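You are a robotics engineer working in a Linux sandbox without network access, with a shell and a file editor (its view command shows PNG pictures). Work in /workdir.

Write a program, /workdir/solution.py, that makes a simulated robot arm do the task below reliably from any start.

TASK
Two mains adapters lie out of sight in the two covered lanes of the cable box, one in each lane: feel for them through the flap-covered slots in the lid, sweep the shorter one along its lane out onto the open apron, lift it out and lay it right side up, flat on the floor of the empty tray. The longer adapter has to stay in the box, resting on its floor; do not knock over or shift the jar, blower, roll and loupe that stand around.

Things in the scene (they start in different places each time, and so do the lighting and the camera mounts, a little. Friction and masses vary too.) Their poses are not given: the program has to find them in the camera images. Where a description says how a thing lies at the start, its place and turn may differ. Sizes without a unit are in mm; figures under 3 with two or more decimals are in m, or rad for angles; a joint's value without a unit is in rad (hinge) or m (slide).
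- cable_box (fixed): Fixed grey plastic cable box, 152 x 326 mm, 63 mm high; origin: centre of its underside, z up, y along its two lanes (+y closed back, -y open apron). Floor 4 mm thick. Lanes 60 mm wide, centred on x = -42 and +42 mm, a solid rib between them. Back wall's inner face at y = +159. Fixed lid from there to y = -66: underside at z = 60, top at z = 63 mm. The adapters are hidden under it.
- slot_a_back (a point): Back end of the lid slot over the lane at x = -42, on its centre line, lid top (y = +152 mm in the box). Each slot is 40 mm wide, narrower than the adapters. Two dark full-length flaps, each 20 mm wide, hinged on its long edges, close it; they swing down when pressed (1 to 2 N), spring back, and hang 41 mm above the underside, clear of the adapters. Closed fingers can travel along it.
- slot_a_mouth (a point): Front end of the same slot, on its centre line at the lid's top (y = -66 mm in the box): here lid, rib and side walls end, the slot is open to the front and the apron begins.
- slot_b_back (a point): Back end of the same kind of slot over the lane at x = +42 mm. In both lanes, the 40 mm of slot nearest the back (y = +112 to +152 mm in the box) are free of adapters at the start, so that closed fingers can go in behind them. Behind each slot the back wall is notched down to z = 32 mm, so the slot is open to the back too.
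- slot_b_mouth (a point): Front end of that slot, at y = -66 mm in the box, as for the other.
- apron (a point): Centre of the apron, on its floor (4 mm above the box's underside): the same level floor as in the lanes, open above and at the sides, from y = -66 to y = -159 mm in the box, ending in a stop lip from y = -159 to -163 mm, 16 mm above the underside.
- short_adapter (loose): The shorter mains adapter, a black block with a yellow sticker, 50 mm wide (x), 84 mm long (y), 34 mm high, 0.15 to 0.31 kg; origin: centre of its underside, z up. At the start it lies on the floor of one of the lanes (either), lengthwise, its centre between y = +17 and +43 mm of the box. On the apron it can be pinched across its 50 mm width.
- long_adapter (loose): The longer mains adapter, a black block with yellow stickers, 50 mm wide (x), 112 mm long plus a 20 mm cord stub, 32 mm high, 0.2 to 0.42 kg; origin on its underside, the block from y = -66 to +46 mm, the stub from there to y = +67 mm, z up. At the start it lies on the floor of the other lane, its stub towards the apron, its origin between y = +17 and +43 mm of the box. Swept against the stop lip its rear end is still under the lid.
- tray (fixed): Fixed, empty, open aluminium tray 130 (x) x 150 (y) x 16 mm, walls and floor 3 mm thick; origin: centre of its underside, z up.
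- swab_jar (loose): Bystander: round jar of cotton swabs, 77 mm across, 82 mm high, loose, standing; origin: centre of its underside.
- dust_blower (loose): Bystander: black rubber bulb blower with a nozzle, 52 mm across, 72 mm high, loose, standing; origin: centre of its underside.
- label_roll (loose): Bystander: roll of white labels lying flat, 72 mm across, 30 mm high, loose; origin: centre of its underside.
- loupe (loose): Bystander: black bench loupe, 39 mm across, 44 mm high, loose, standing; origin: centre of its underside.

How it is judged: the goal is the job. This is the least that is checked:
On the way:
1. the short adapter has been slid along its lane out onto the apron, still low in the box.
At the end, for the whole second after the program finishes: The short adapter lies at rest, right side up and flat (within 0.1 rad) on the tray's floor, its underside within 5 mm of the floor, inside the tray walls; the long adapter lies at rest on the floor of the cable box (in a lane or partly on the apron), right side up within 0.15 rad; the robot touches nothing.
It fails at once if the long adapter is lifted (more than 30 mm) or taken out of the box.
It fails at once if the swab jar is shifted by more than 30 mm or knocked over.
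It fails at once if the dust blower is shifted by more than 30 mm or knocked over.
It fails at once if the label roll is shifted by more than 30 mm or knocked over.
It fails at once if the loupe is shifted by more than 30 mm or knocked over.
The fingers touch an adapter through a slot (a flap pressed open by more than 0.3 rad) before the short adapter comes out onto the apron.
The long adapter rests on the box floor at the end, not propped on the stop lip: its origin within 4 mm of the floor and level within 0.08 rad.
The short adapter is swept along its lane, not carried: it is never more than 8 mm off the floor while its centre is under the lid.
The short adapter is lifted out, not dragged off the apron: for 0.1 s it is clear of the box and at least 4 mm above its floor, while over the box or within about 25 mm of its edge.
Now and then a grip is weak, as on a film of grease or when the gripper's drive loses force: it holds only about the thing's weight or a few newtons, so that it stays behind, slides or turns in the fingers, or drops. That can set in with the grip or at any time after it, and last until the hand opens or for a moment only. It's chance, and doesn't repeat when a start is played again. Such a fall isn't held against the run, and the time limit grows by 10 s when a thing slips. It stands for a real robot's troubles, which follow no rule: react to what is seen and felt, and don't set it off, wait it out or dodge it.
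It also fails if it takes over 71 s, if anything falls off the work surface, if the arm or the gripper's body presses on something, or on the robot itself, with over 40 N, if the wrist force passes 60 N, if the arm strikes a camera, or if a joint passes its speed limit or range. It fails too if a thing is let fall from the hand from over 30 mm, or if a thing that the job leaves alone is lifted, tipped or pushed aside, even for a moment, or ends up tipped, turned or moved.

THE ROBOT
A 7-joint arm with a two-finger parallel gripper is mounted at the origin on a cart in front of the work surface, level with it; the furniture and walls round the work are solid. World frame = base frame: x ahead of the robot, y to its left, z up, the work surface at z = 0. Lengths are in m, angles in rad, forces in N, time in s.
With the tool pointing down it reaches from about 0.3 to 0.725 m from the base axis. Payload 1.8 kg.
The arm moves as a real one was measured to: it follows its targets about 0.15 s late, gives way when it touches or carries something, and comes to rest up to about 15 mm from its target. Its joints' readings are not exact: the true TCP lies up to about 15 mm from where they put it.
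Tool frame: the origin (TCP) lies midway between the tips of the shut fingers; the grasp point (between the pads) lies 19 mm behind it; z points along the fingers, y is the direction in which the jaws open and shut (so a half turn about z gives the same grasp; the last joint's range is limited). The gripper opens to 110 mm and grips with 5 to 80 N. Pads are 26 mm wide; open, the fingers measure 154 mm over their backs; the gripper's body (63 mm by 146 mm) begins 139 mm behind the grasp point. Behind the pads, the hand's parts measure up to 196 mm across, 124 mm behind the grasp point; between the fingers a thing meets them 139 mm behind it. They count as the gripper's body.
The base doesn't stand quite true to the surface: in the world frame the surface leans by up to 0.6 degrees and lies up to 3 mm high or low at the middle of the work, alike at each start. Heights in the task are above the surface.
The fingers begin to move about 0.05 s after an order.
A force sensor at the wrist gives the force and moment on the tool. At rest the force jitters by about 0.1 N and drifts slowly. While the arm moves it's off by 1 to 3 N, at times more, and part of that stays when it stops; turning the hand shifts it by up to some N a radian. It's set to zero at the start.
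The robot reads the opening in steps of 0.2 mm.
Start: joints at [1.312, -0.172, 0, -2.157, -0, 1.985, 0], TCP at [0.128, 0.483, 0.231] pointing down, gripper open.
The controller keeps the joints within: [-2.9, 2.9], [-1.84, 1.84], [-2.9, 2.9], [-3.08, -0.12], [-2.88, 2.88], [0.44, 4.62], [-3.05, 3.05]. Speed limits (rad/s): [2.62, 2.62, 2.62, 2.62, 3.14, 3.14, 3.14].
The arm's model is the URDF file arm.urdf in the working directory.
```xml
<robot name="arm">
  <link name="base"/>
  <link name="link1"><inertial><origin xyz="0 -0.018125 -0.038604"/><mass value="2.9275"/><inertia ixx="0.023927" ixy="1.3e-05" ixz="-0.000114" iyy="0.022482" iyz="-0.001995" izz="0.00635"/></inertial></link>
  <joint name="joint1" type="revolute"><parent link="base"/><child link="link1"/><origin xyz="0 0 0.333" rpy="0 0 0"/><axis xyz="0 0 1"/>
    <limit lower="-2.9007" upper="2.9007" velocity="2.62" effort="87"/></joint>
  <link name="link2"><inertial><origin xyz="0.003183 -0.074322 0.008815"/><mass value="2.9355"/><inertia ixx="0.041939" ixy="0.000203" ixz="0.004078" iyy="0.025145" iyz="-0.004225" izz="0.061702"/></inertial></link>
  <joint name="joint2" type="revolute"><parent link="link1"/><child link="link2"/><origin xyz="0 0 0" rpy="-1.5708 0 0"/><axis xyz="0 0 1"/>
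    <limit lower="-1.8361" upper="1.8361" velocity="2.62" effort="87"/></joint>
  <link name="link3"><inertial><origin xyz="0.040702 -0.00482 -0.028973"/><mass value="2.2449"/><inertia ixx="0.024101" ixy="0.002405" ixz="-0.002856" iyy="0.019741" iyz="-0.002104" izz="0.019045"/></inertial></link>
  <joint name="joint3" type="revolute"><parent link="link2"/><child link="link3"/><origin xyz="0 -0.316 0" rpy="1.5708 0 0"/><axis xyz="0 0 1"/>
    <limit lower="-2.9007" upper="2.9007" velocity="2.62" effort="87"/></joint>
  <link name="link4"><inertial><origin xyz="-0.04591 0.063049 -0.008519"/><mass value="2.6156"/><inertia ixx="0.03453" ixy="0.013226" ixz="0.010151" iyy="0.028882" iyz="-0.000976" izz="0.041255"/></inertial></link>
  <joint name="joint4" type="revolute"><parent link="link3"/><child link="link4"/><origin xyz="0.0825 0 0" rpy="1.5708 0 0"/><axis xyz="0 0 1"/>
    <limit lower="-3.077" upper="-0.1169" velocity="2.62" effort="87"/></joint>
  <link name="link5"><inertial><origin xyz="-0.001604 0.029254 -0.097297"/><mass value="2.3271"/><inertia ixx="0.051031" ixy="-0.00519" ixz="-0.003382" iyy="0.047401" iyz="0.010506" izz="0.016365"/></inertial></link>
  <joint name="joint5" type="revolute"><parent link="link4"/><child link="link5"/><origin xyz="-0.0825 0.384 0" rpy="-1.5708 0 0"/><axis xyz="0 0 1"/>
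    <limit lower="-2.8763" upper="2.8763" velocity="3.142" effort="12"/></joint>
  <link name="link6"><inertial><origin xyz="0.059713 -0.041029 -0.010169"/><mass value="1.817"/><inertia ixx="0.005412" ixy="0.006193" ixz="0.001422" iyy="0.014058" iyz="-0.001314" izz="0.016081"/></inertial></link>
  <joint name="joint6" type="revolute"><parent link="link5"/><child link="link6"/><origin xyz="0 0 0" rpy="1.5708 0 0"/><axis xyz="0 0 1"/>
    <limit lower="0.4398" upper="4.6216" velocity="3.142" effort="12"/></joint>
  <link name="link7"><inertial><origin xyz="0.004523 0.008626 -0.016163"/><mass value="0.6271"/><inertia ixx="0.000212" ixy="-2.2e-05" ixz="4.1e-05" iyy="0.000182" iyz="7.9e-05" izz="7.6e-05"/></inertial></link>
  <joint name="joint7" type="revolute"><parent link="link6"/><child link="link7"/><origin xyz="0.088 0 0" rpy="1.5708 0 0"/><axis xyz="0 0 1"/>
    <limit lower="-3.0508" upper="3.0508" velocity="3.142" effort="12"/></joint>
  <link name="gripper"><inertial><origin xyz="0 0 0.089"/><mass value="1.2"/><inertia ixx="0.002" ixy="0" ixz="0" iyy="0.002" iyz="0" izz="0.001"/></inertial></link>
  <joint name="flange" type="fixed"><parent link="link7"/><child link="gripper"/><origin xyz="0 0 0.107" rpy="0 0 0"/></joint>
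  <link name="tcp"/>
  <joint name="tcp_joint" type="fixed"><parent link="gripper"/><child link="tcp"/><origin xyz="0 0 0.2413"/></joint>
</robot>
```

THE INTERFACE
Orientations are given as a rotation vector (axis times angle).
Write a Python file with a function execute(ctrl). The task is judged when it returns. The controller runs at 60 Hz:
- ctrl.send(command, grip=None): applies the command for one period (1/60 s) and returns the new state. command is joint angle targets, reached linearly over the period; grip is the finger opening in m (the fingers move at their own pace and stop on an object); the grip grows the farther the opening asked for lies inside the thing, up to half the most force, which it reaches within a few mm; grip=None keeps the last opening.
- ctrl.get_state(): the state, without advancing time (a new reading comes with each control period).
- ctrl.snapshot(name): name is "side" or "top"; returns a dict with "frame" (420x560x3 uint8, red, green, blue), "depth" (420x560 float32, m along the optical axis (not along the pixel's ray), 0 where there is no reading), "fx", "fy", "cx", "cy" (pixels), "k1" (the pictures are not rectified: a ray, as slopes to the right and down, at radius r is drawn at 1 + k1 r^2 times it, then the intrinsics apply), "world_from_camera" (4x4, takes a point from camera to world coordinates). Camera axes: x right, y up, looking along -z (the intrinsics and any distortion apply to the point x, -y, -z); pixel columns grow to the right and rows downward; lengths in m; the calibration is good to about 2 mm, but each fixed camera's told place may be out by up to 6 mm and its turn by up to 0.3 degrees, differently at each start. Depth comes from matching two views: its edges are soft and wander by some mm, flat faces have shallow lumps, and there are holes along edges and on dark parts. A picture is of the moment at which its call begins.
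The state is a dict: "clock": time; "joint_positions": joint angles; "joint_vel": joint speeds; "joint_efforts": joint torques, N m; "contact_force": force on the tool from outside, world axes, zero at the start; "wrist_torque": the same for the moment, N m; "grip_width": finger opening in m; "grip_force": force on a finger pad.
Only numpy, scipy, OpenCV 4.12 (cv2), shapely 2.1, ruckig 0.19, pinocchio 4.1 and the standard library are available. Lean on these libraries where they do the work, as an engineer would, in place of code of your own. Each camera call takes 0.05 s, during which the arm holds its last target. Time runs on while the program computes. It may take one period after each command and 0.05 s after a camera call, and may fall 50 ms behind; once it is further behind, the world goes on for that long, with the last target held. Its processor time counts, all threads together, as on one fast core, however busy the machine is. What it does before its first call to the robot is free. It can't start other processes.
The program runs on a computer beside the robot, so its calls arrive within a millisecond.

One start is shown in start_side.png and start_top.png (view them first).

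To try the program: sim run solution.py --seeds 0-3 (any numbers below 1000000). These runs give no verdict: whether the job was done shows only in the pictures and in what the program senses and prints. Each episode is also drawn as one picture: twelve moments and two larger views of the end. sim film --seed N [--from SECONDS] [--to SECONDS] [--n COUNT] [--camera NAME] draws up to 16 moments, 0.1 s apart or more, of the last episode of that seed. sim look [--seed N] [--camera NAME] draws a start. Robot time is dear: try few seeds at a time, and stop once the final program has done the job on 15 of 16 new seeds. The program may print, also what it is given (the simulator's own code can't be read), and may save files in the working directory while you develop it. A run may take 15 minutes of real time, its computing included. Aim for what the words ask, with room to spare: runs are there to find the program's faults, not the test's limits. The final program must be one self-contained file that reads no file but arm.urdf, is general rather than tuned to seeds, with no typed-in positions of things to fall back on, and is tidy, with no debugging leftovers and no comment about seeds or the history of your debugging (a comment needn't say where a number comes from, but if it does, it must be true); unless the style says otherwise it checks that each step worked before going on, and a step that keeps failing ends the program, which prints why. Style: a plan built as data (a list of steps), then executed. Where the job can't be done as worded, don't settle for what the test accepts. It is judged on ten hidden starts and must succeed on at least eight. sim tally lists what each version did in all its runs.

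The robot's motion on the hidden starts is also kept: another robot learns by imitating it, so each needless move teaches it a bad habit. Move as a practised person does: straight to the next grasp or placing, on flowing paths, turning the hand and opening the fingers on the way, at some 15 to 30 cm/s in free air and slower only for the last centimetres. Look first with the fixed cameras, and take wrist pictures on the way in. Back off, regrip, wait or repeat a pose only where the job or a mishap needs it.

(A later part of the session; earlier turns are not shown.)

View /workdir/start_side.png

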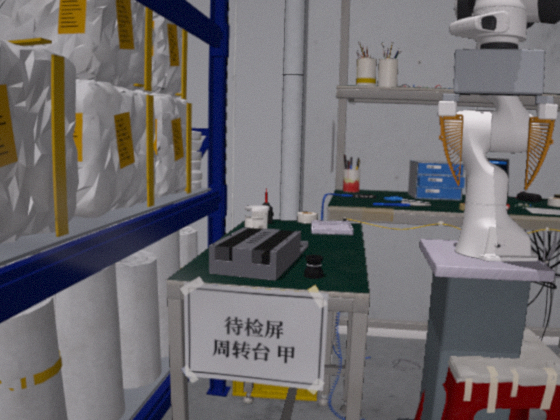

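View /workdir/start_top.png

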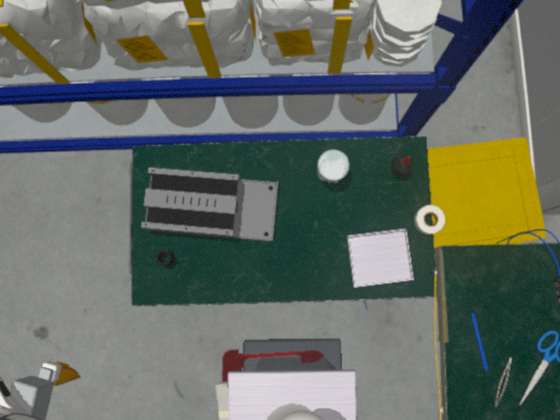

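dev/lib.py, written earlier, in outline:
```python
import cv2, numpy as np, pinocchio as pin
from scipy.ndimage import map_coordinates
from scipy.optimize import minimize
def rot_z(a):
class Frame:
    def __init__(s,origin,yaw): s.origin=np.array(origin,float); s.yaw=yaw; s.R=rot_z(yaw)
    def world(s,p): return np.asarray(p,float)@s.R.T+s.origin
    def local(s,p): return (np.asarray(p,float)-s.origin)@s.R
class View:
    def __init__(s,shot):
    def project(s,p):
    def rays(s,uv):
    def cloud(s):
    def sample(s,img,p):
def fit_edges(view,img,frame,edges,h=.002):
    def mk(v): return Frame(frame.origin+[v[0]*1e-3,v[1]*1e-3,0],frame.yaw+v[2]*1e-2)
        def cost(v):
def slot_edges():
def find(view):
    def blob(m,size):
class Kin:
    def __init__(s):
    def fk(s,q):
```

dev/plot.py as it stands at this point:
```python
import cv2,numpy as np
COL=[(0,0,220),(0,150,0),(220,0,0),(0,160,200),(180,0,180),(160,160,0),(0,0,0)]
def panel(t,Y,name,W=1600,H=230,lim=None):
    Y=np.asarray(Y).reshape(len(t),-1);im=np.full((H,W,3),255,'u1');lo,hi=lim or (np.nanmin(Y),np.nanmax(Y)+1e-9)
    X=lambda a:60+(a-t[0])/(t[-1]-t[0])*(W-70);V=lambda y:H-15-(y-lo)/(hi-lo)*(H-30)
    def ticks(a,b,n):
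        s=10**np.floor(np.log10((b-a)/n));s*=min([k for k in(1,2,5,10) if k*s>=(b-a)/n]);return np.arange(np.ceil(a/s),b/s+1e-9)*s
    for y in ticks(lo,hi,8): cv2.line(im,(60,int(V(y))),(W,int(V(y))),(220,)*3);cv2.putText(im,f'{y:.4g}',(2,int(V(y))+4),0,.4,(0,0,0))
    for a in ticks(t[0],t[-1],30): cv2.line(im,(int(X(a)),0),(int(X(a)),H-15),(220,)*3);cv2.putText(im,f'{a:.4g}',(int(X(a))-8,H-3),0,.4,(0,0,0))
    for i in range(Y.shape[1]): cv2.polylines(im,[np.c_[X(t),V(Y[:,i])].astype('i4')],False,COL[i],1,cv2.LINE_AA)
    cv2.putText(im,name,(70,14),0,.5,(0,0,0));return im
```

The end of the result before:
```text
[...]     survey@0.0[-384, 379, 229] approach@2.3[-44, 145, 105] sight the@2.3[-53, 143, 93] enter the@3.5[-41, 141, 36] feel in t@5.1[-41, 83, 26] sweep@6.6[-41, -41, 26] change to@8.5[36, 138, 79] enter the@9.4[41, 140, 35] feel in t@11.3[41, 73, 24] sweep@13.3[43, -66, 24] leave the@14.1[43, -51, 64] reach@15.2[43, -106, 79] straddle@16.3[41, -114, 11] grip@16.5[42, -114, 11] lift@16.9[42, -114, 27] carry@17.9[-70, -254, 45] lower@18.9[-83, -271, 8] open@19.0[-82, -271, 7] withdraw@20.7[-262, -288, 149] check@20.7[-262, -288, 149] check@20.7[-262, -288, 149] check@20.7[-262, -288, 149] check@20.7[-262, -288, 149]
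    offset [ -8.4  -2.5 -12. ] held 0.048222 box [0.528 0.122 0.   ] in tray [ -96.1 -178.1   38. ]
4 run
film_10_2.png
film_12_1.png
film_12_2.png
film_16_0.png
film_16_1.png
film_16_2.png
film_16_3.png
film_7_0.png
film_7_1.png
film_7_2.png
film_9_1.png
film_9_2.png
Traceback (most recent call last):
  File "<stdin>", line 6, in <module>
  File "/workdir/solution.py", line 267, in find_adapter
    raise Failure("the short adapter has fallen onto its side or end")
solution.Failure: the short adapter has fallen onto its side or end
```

```bash
cd /workdir; cat > dev/pl.py <<'E'
import pickle,glob,sys
from lib import *
from plot import *
K=Kin()
def load(f):
    d=pickle.load(open(f,'rb'));box=Frame(*d['box']);L=d['log'];t=np.array([l[-1]['clock'] for l in L]);Ts=[K.fk(l[-1]['joint_positions']) for l in L]
    P=box.local([T.translation+l[2] for T,l in zip(Ts,L)])*1e3;X=np.array([l[1] for l in L])
    E=np.array([pin.log3(T.rotation@(rot_z(x[3])@DOWN).T) for T,x in zip(Ts,X)])@box.R
    G=lambda k:np.array([l[-1][k] for l in L])
    return dict(t=t,P=P,X=box.local(X[:,:3])*1e3,E=E,F=G('contact_force')@box.R,M=G('wrist_torque')@box.R,w=G('grip_width'),gf=G('grip_force'),tag=[l[0] for l in L],d=d)
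if __name__=='__main__':
    r=load(glob.glob(f'dev/r_{sys.argv[1]}*')[0]);k=(r['t']>float(sys.argv[2]))&(r['t']<float(sys.argv[3]));t=r['t'][k];W=1800
    V=np.gradient(r['P'],r['t'],axis=0)
    cv2.imwrite(f'pics/{sys.argv[4]}.png',np.vstack([panel(t,r['P'][k],'pos',W,260),panel(t,np.c_[V,np.linalg.norm(V,axis=1)][k],'vel',W,160),panel(t,(r['P']-r['X'])[k],'err',W,180,lim=(-12,12)),panel(t,r['E'][k],'rot',W,110,lim=(-.04,.04)),panel(t,r['F'][k],'F',W,280,lim=(-15,12)),panel(t,r['M'][k],'M',W,280,lim=(-1.5,2)),panel(t,np.c_[r['w']*1e3,r['gf']][k],'grip',W,130)]))
E
python3 dev/pl.py 0.558 7 17.5 p0; python3 dev/pl.py 0.561 4.5 14.5 p1; python3 dev/pl.py 0.528 2 21 p2
```

View /workdir/pics/p0.png

View /workdir/pics/p1.png

View /workdir/pics/p2.png

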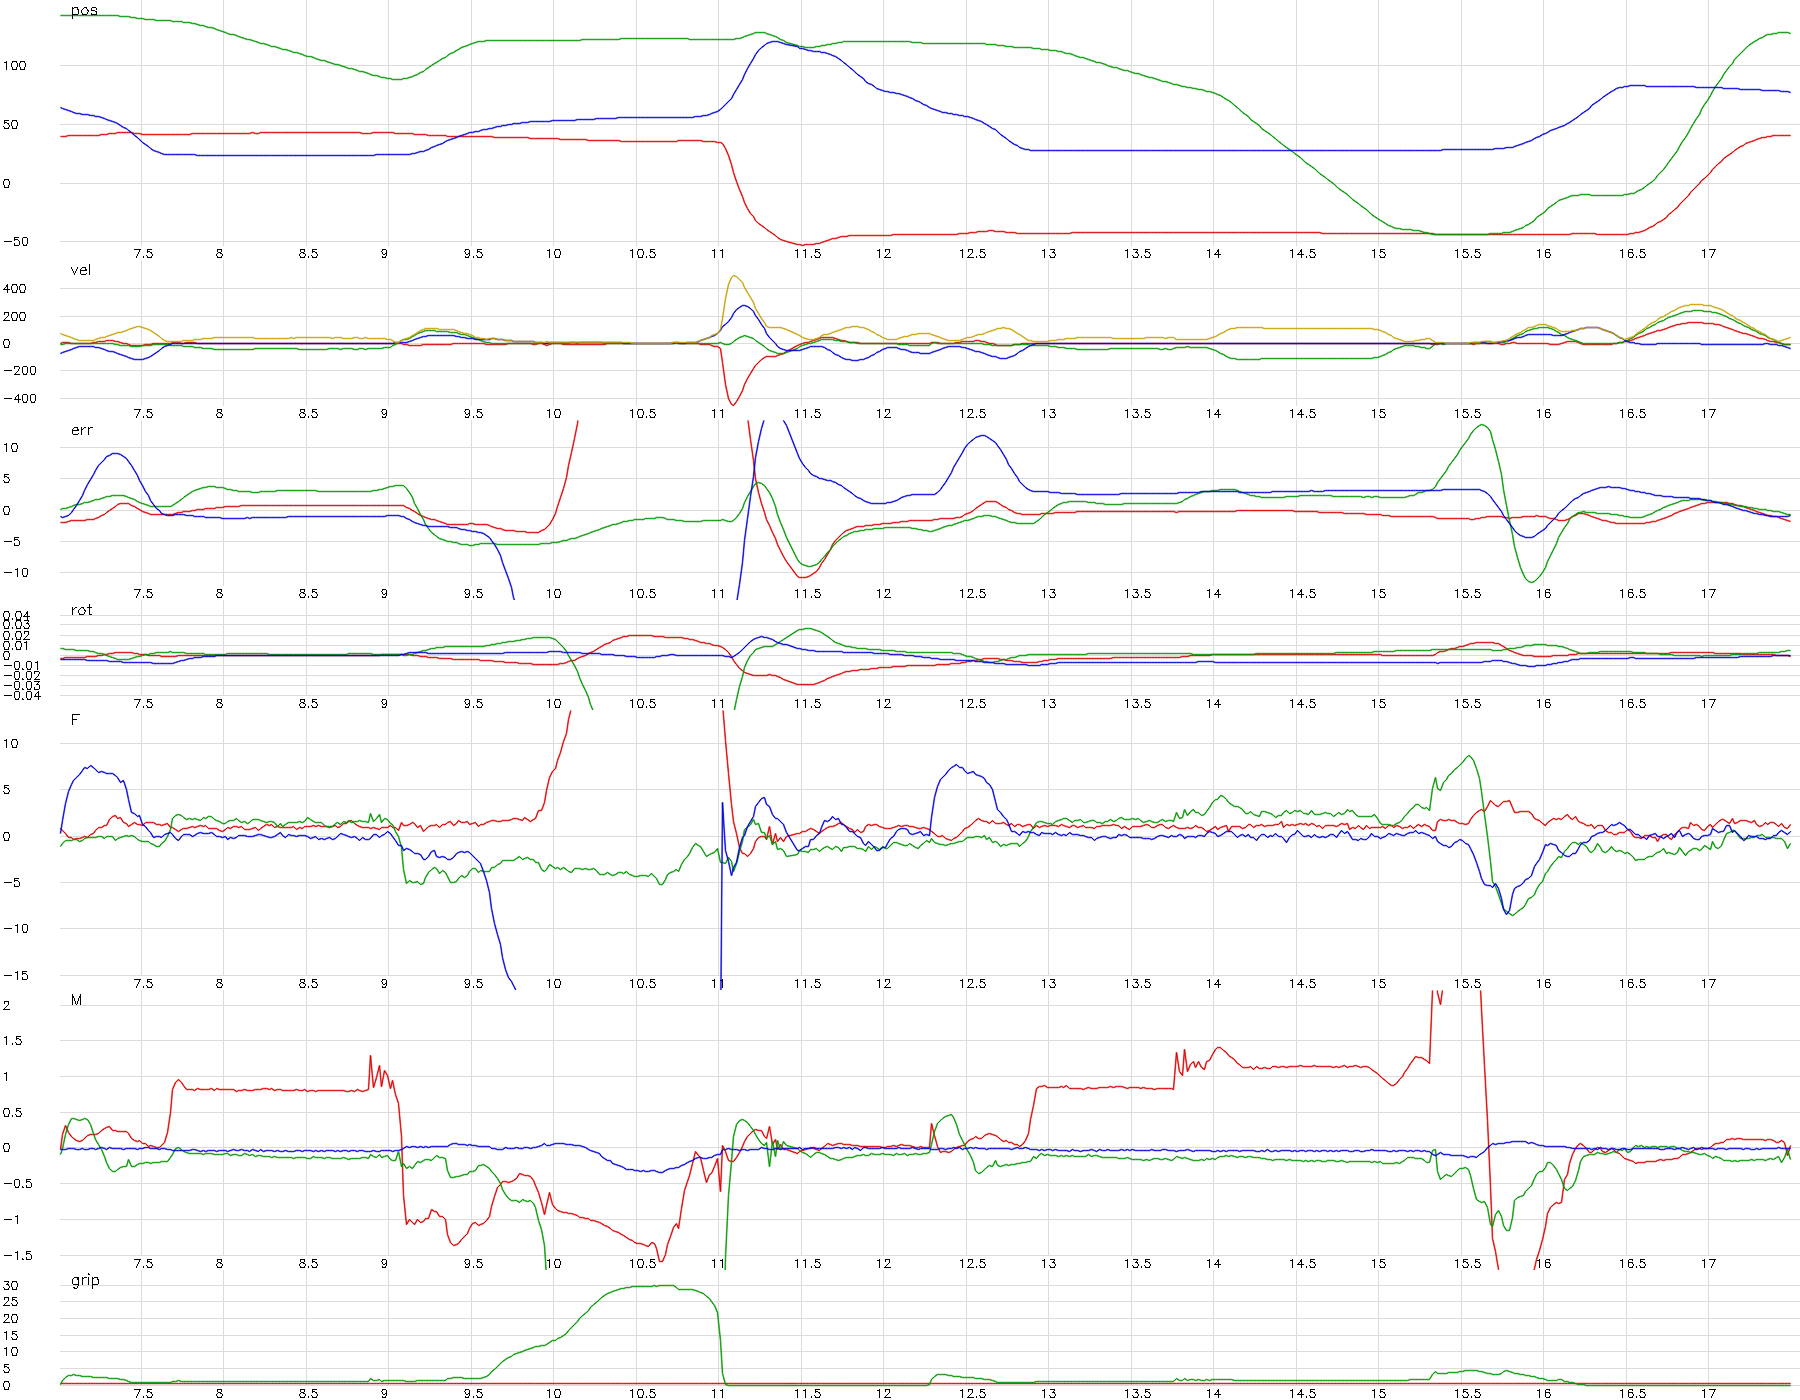

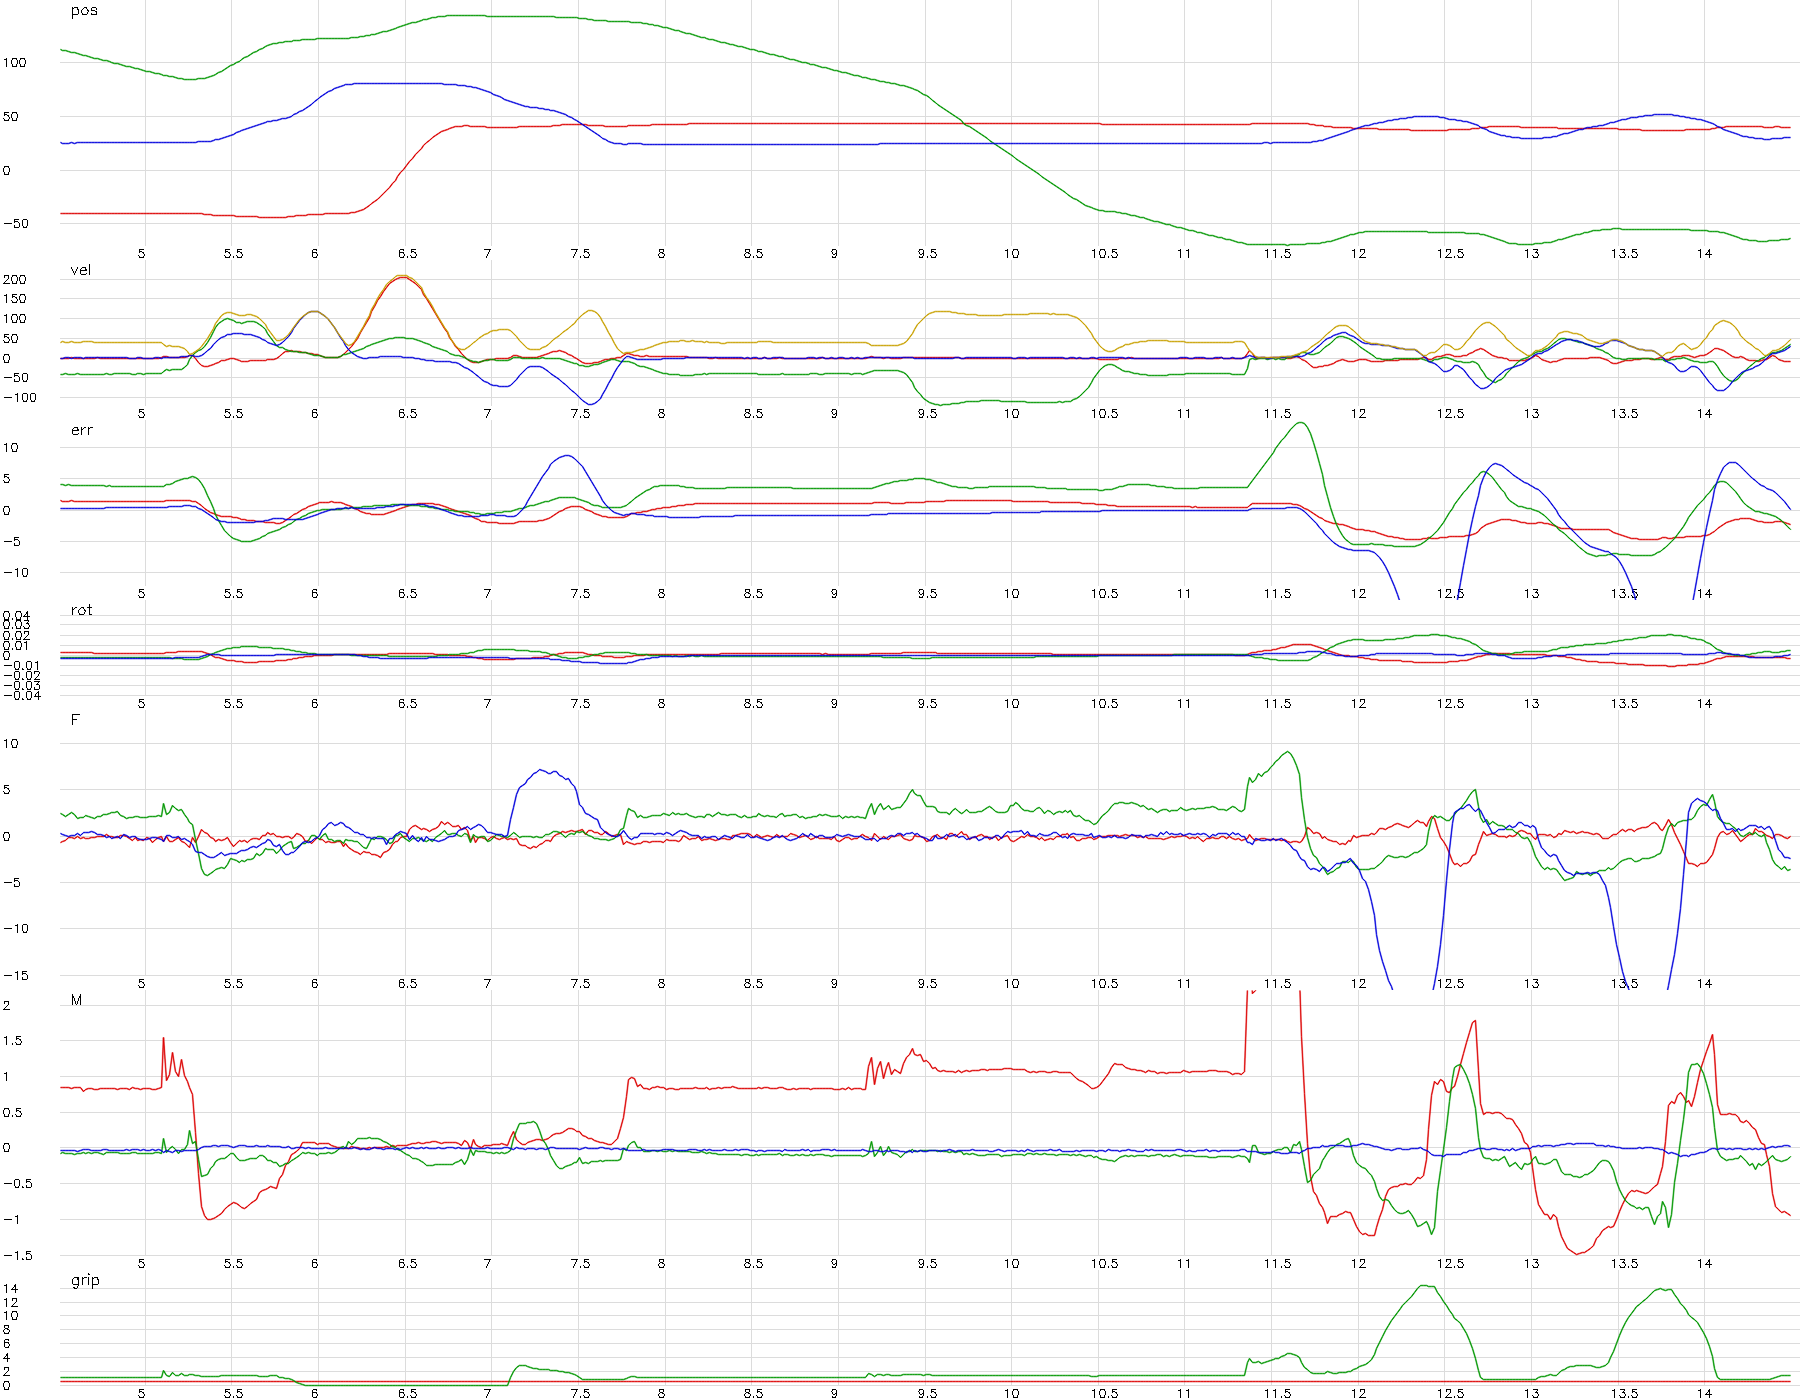

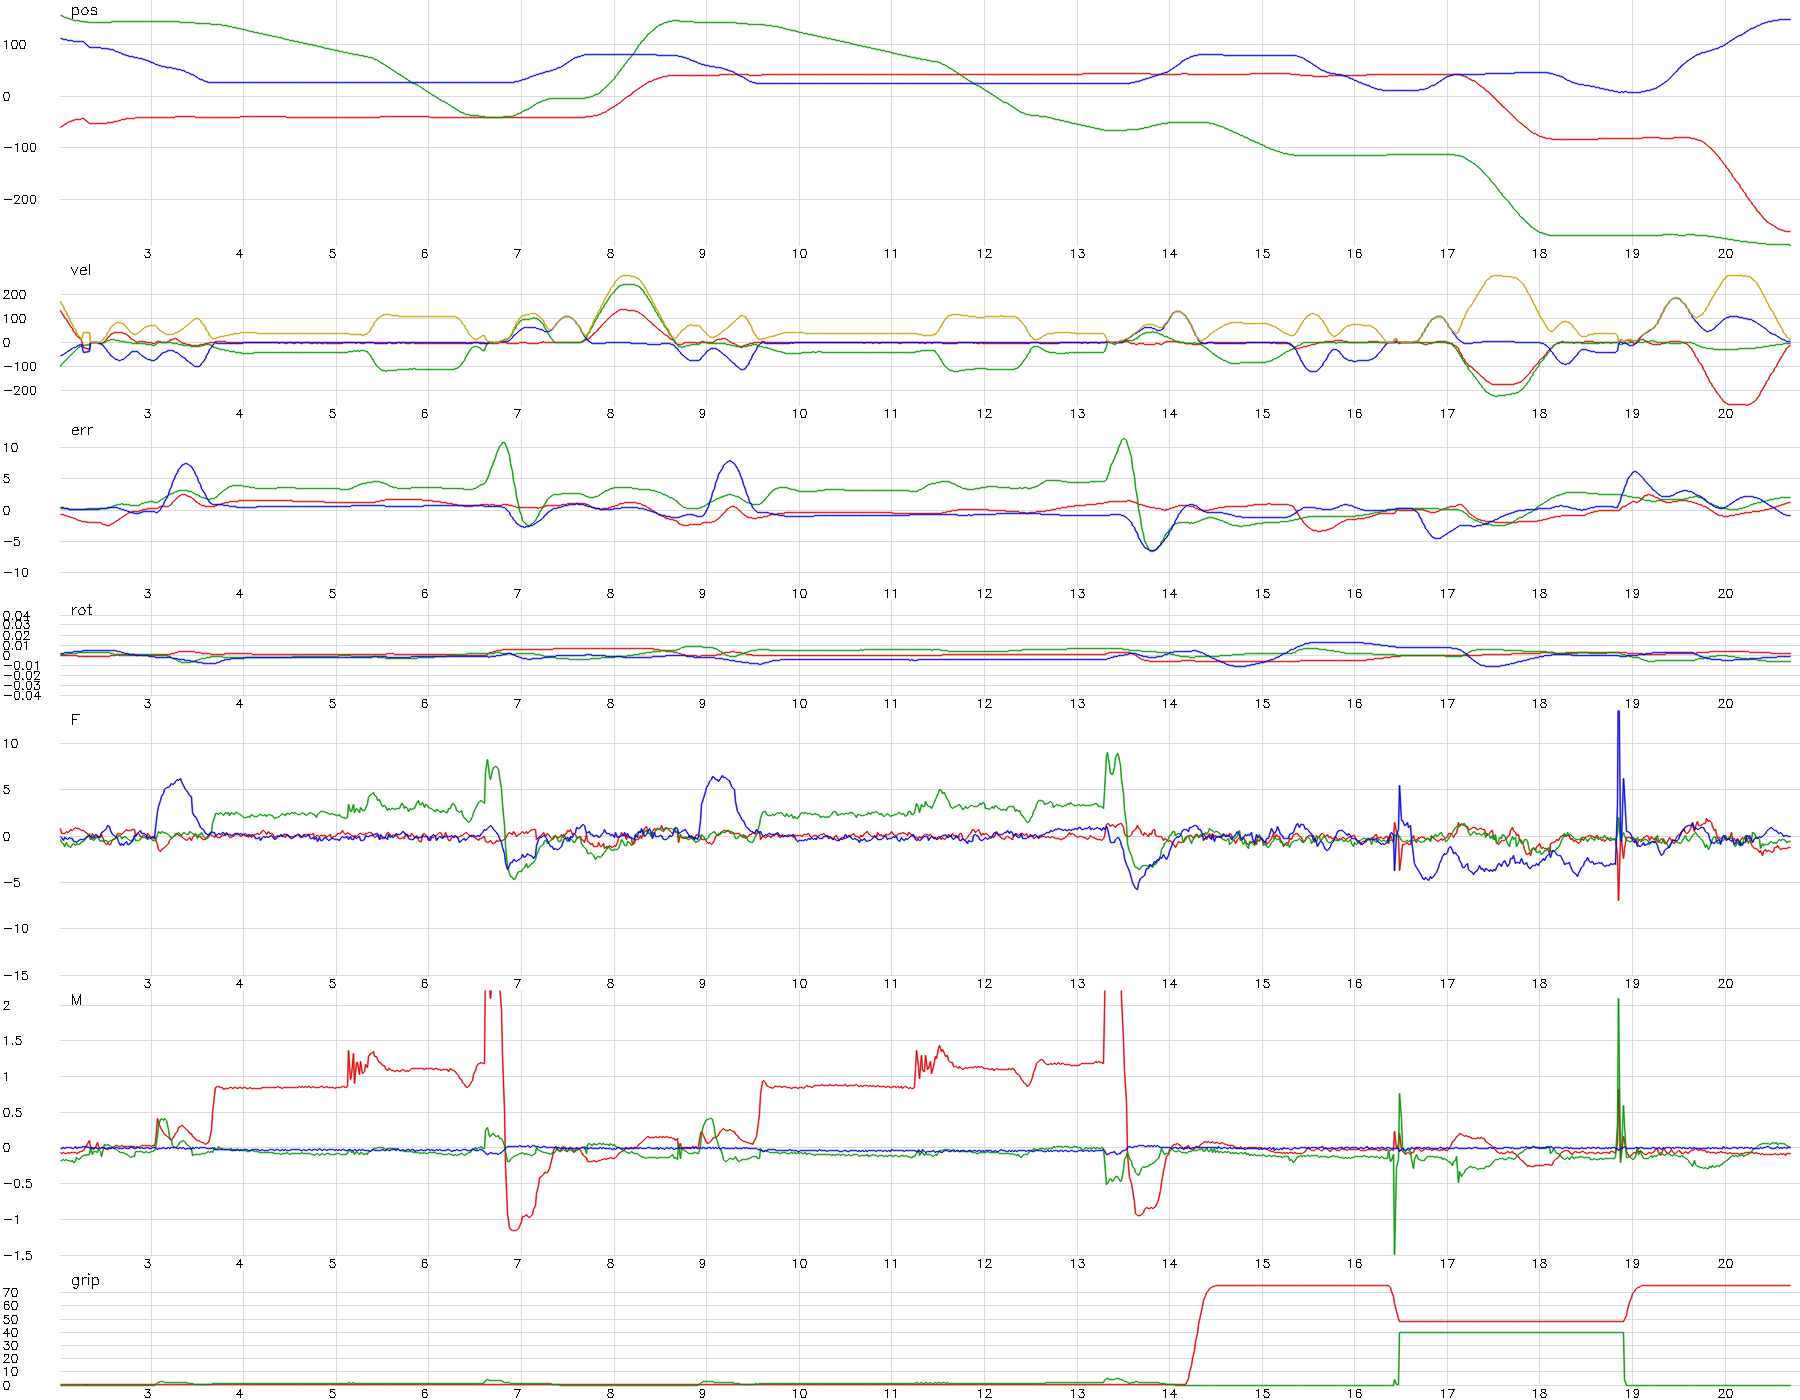

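```bash
cd /workdir; cat > dev/t8.py <<'E'
import pickle,glob
from lib import *
S=[]
for f in sorted(glob.glob('dev/e2_*')):
    d=pickle.load(open(f,'rb'));S.append((d['top'],Frame(*d['box'])))
d=pickle.load(open(glob.glob('dev/r_0.528*')[0],'rb'));S.append((d['shots'][-1][2],Frame(*d['box'])));S.append((d['shots'][0][2],Frame(*d['box'])))
rows=[]
for s,box in S:
    v=View(s);Y,X=np.meshgrid(np.linspace(-.02,-.22,800),np.linspace(.09,-.09,720));p=box.world(np.dstack([X,Y,X*0+.025]));uv=v.project(p).astype('f4')
    im=cv2.remap((255*(v.rgb[...,::-1]/255)**.55).astype('u1'),uv[...,0],uv[...,1],cv2.INTER_CUBIC)
    for y in(-.066,-.159,-.18):c=int((-.02-y)*4000);cv2.line(im,(c,0),(c,20),(0,0,255),2)
    rows.append(im)
cv2.imwrite('pics/v.png',np.vstack([np.hstack(rows[:2]),np.hstack(rows[2:])]))
E
python3 dev/t8.py; sim film --seed 3 --from 4.4 --to 7 --n 4 --camera top; python3 dev/pl.py 0.558 20.5 24 p0;python3 dev/pl.py 0.495 3.5 7 p1
```

View /workdir/pics/v.png

View /workdir/pics/film_16_3.png

View /workdir/pics/p0.png

```text
picture: /workdir/pics/part_1_3.png
```

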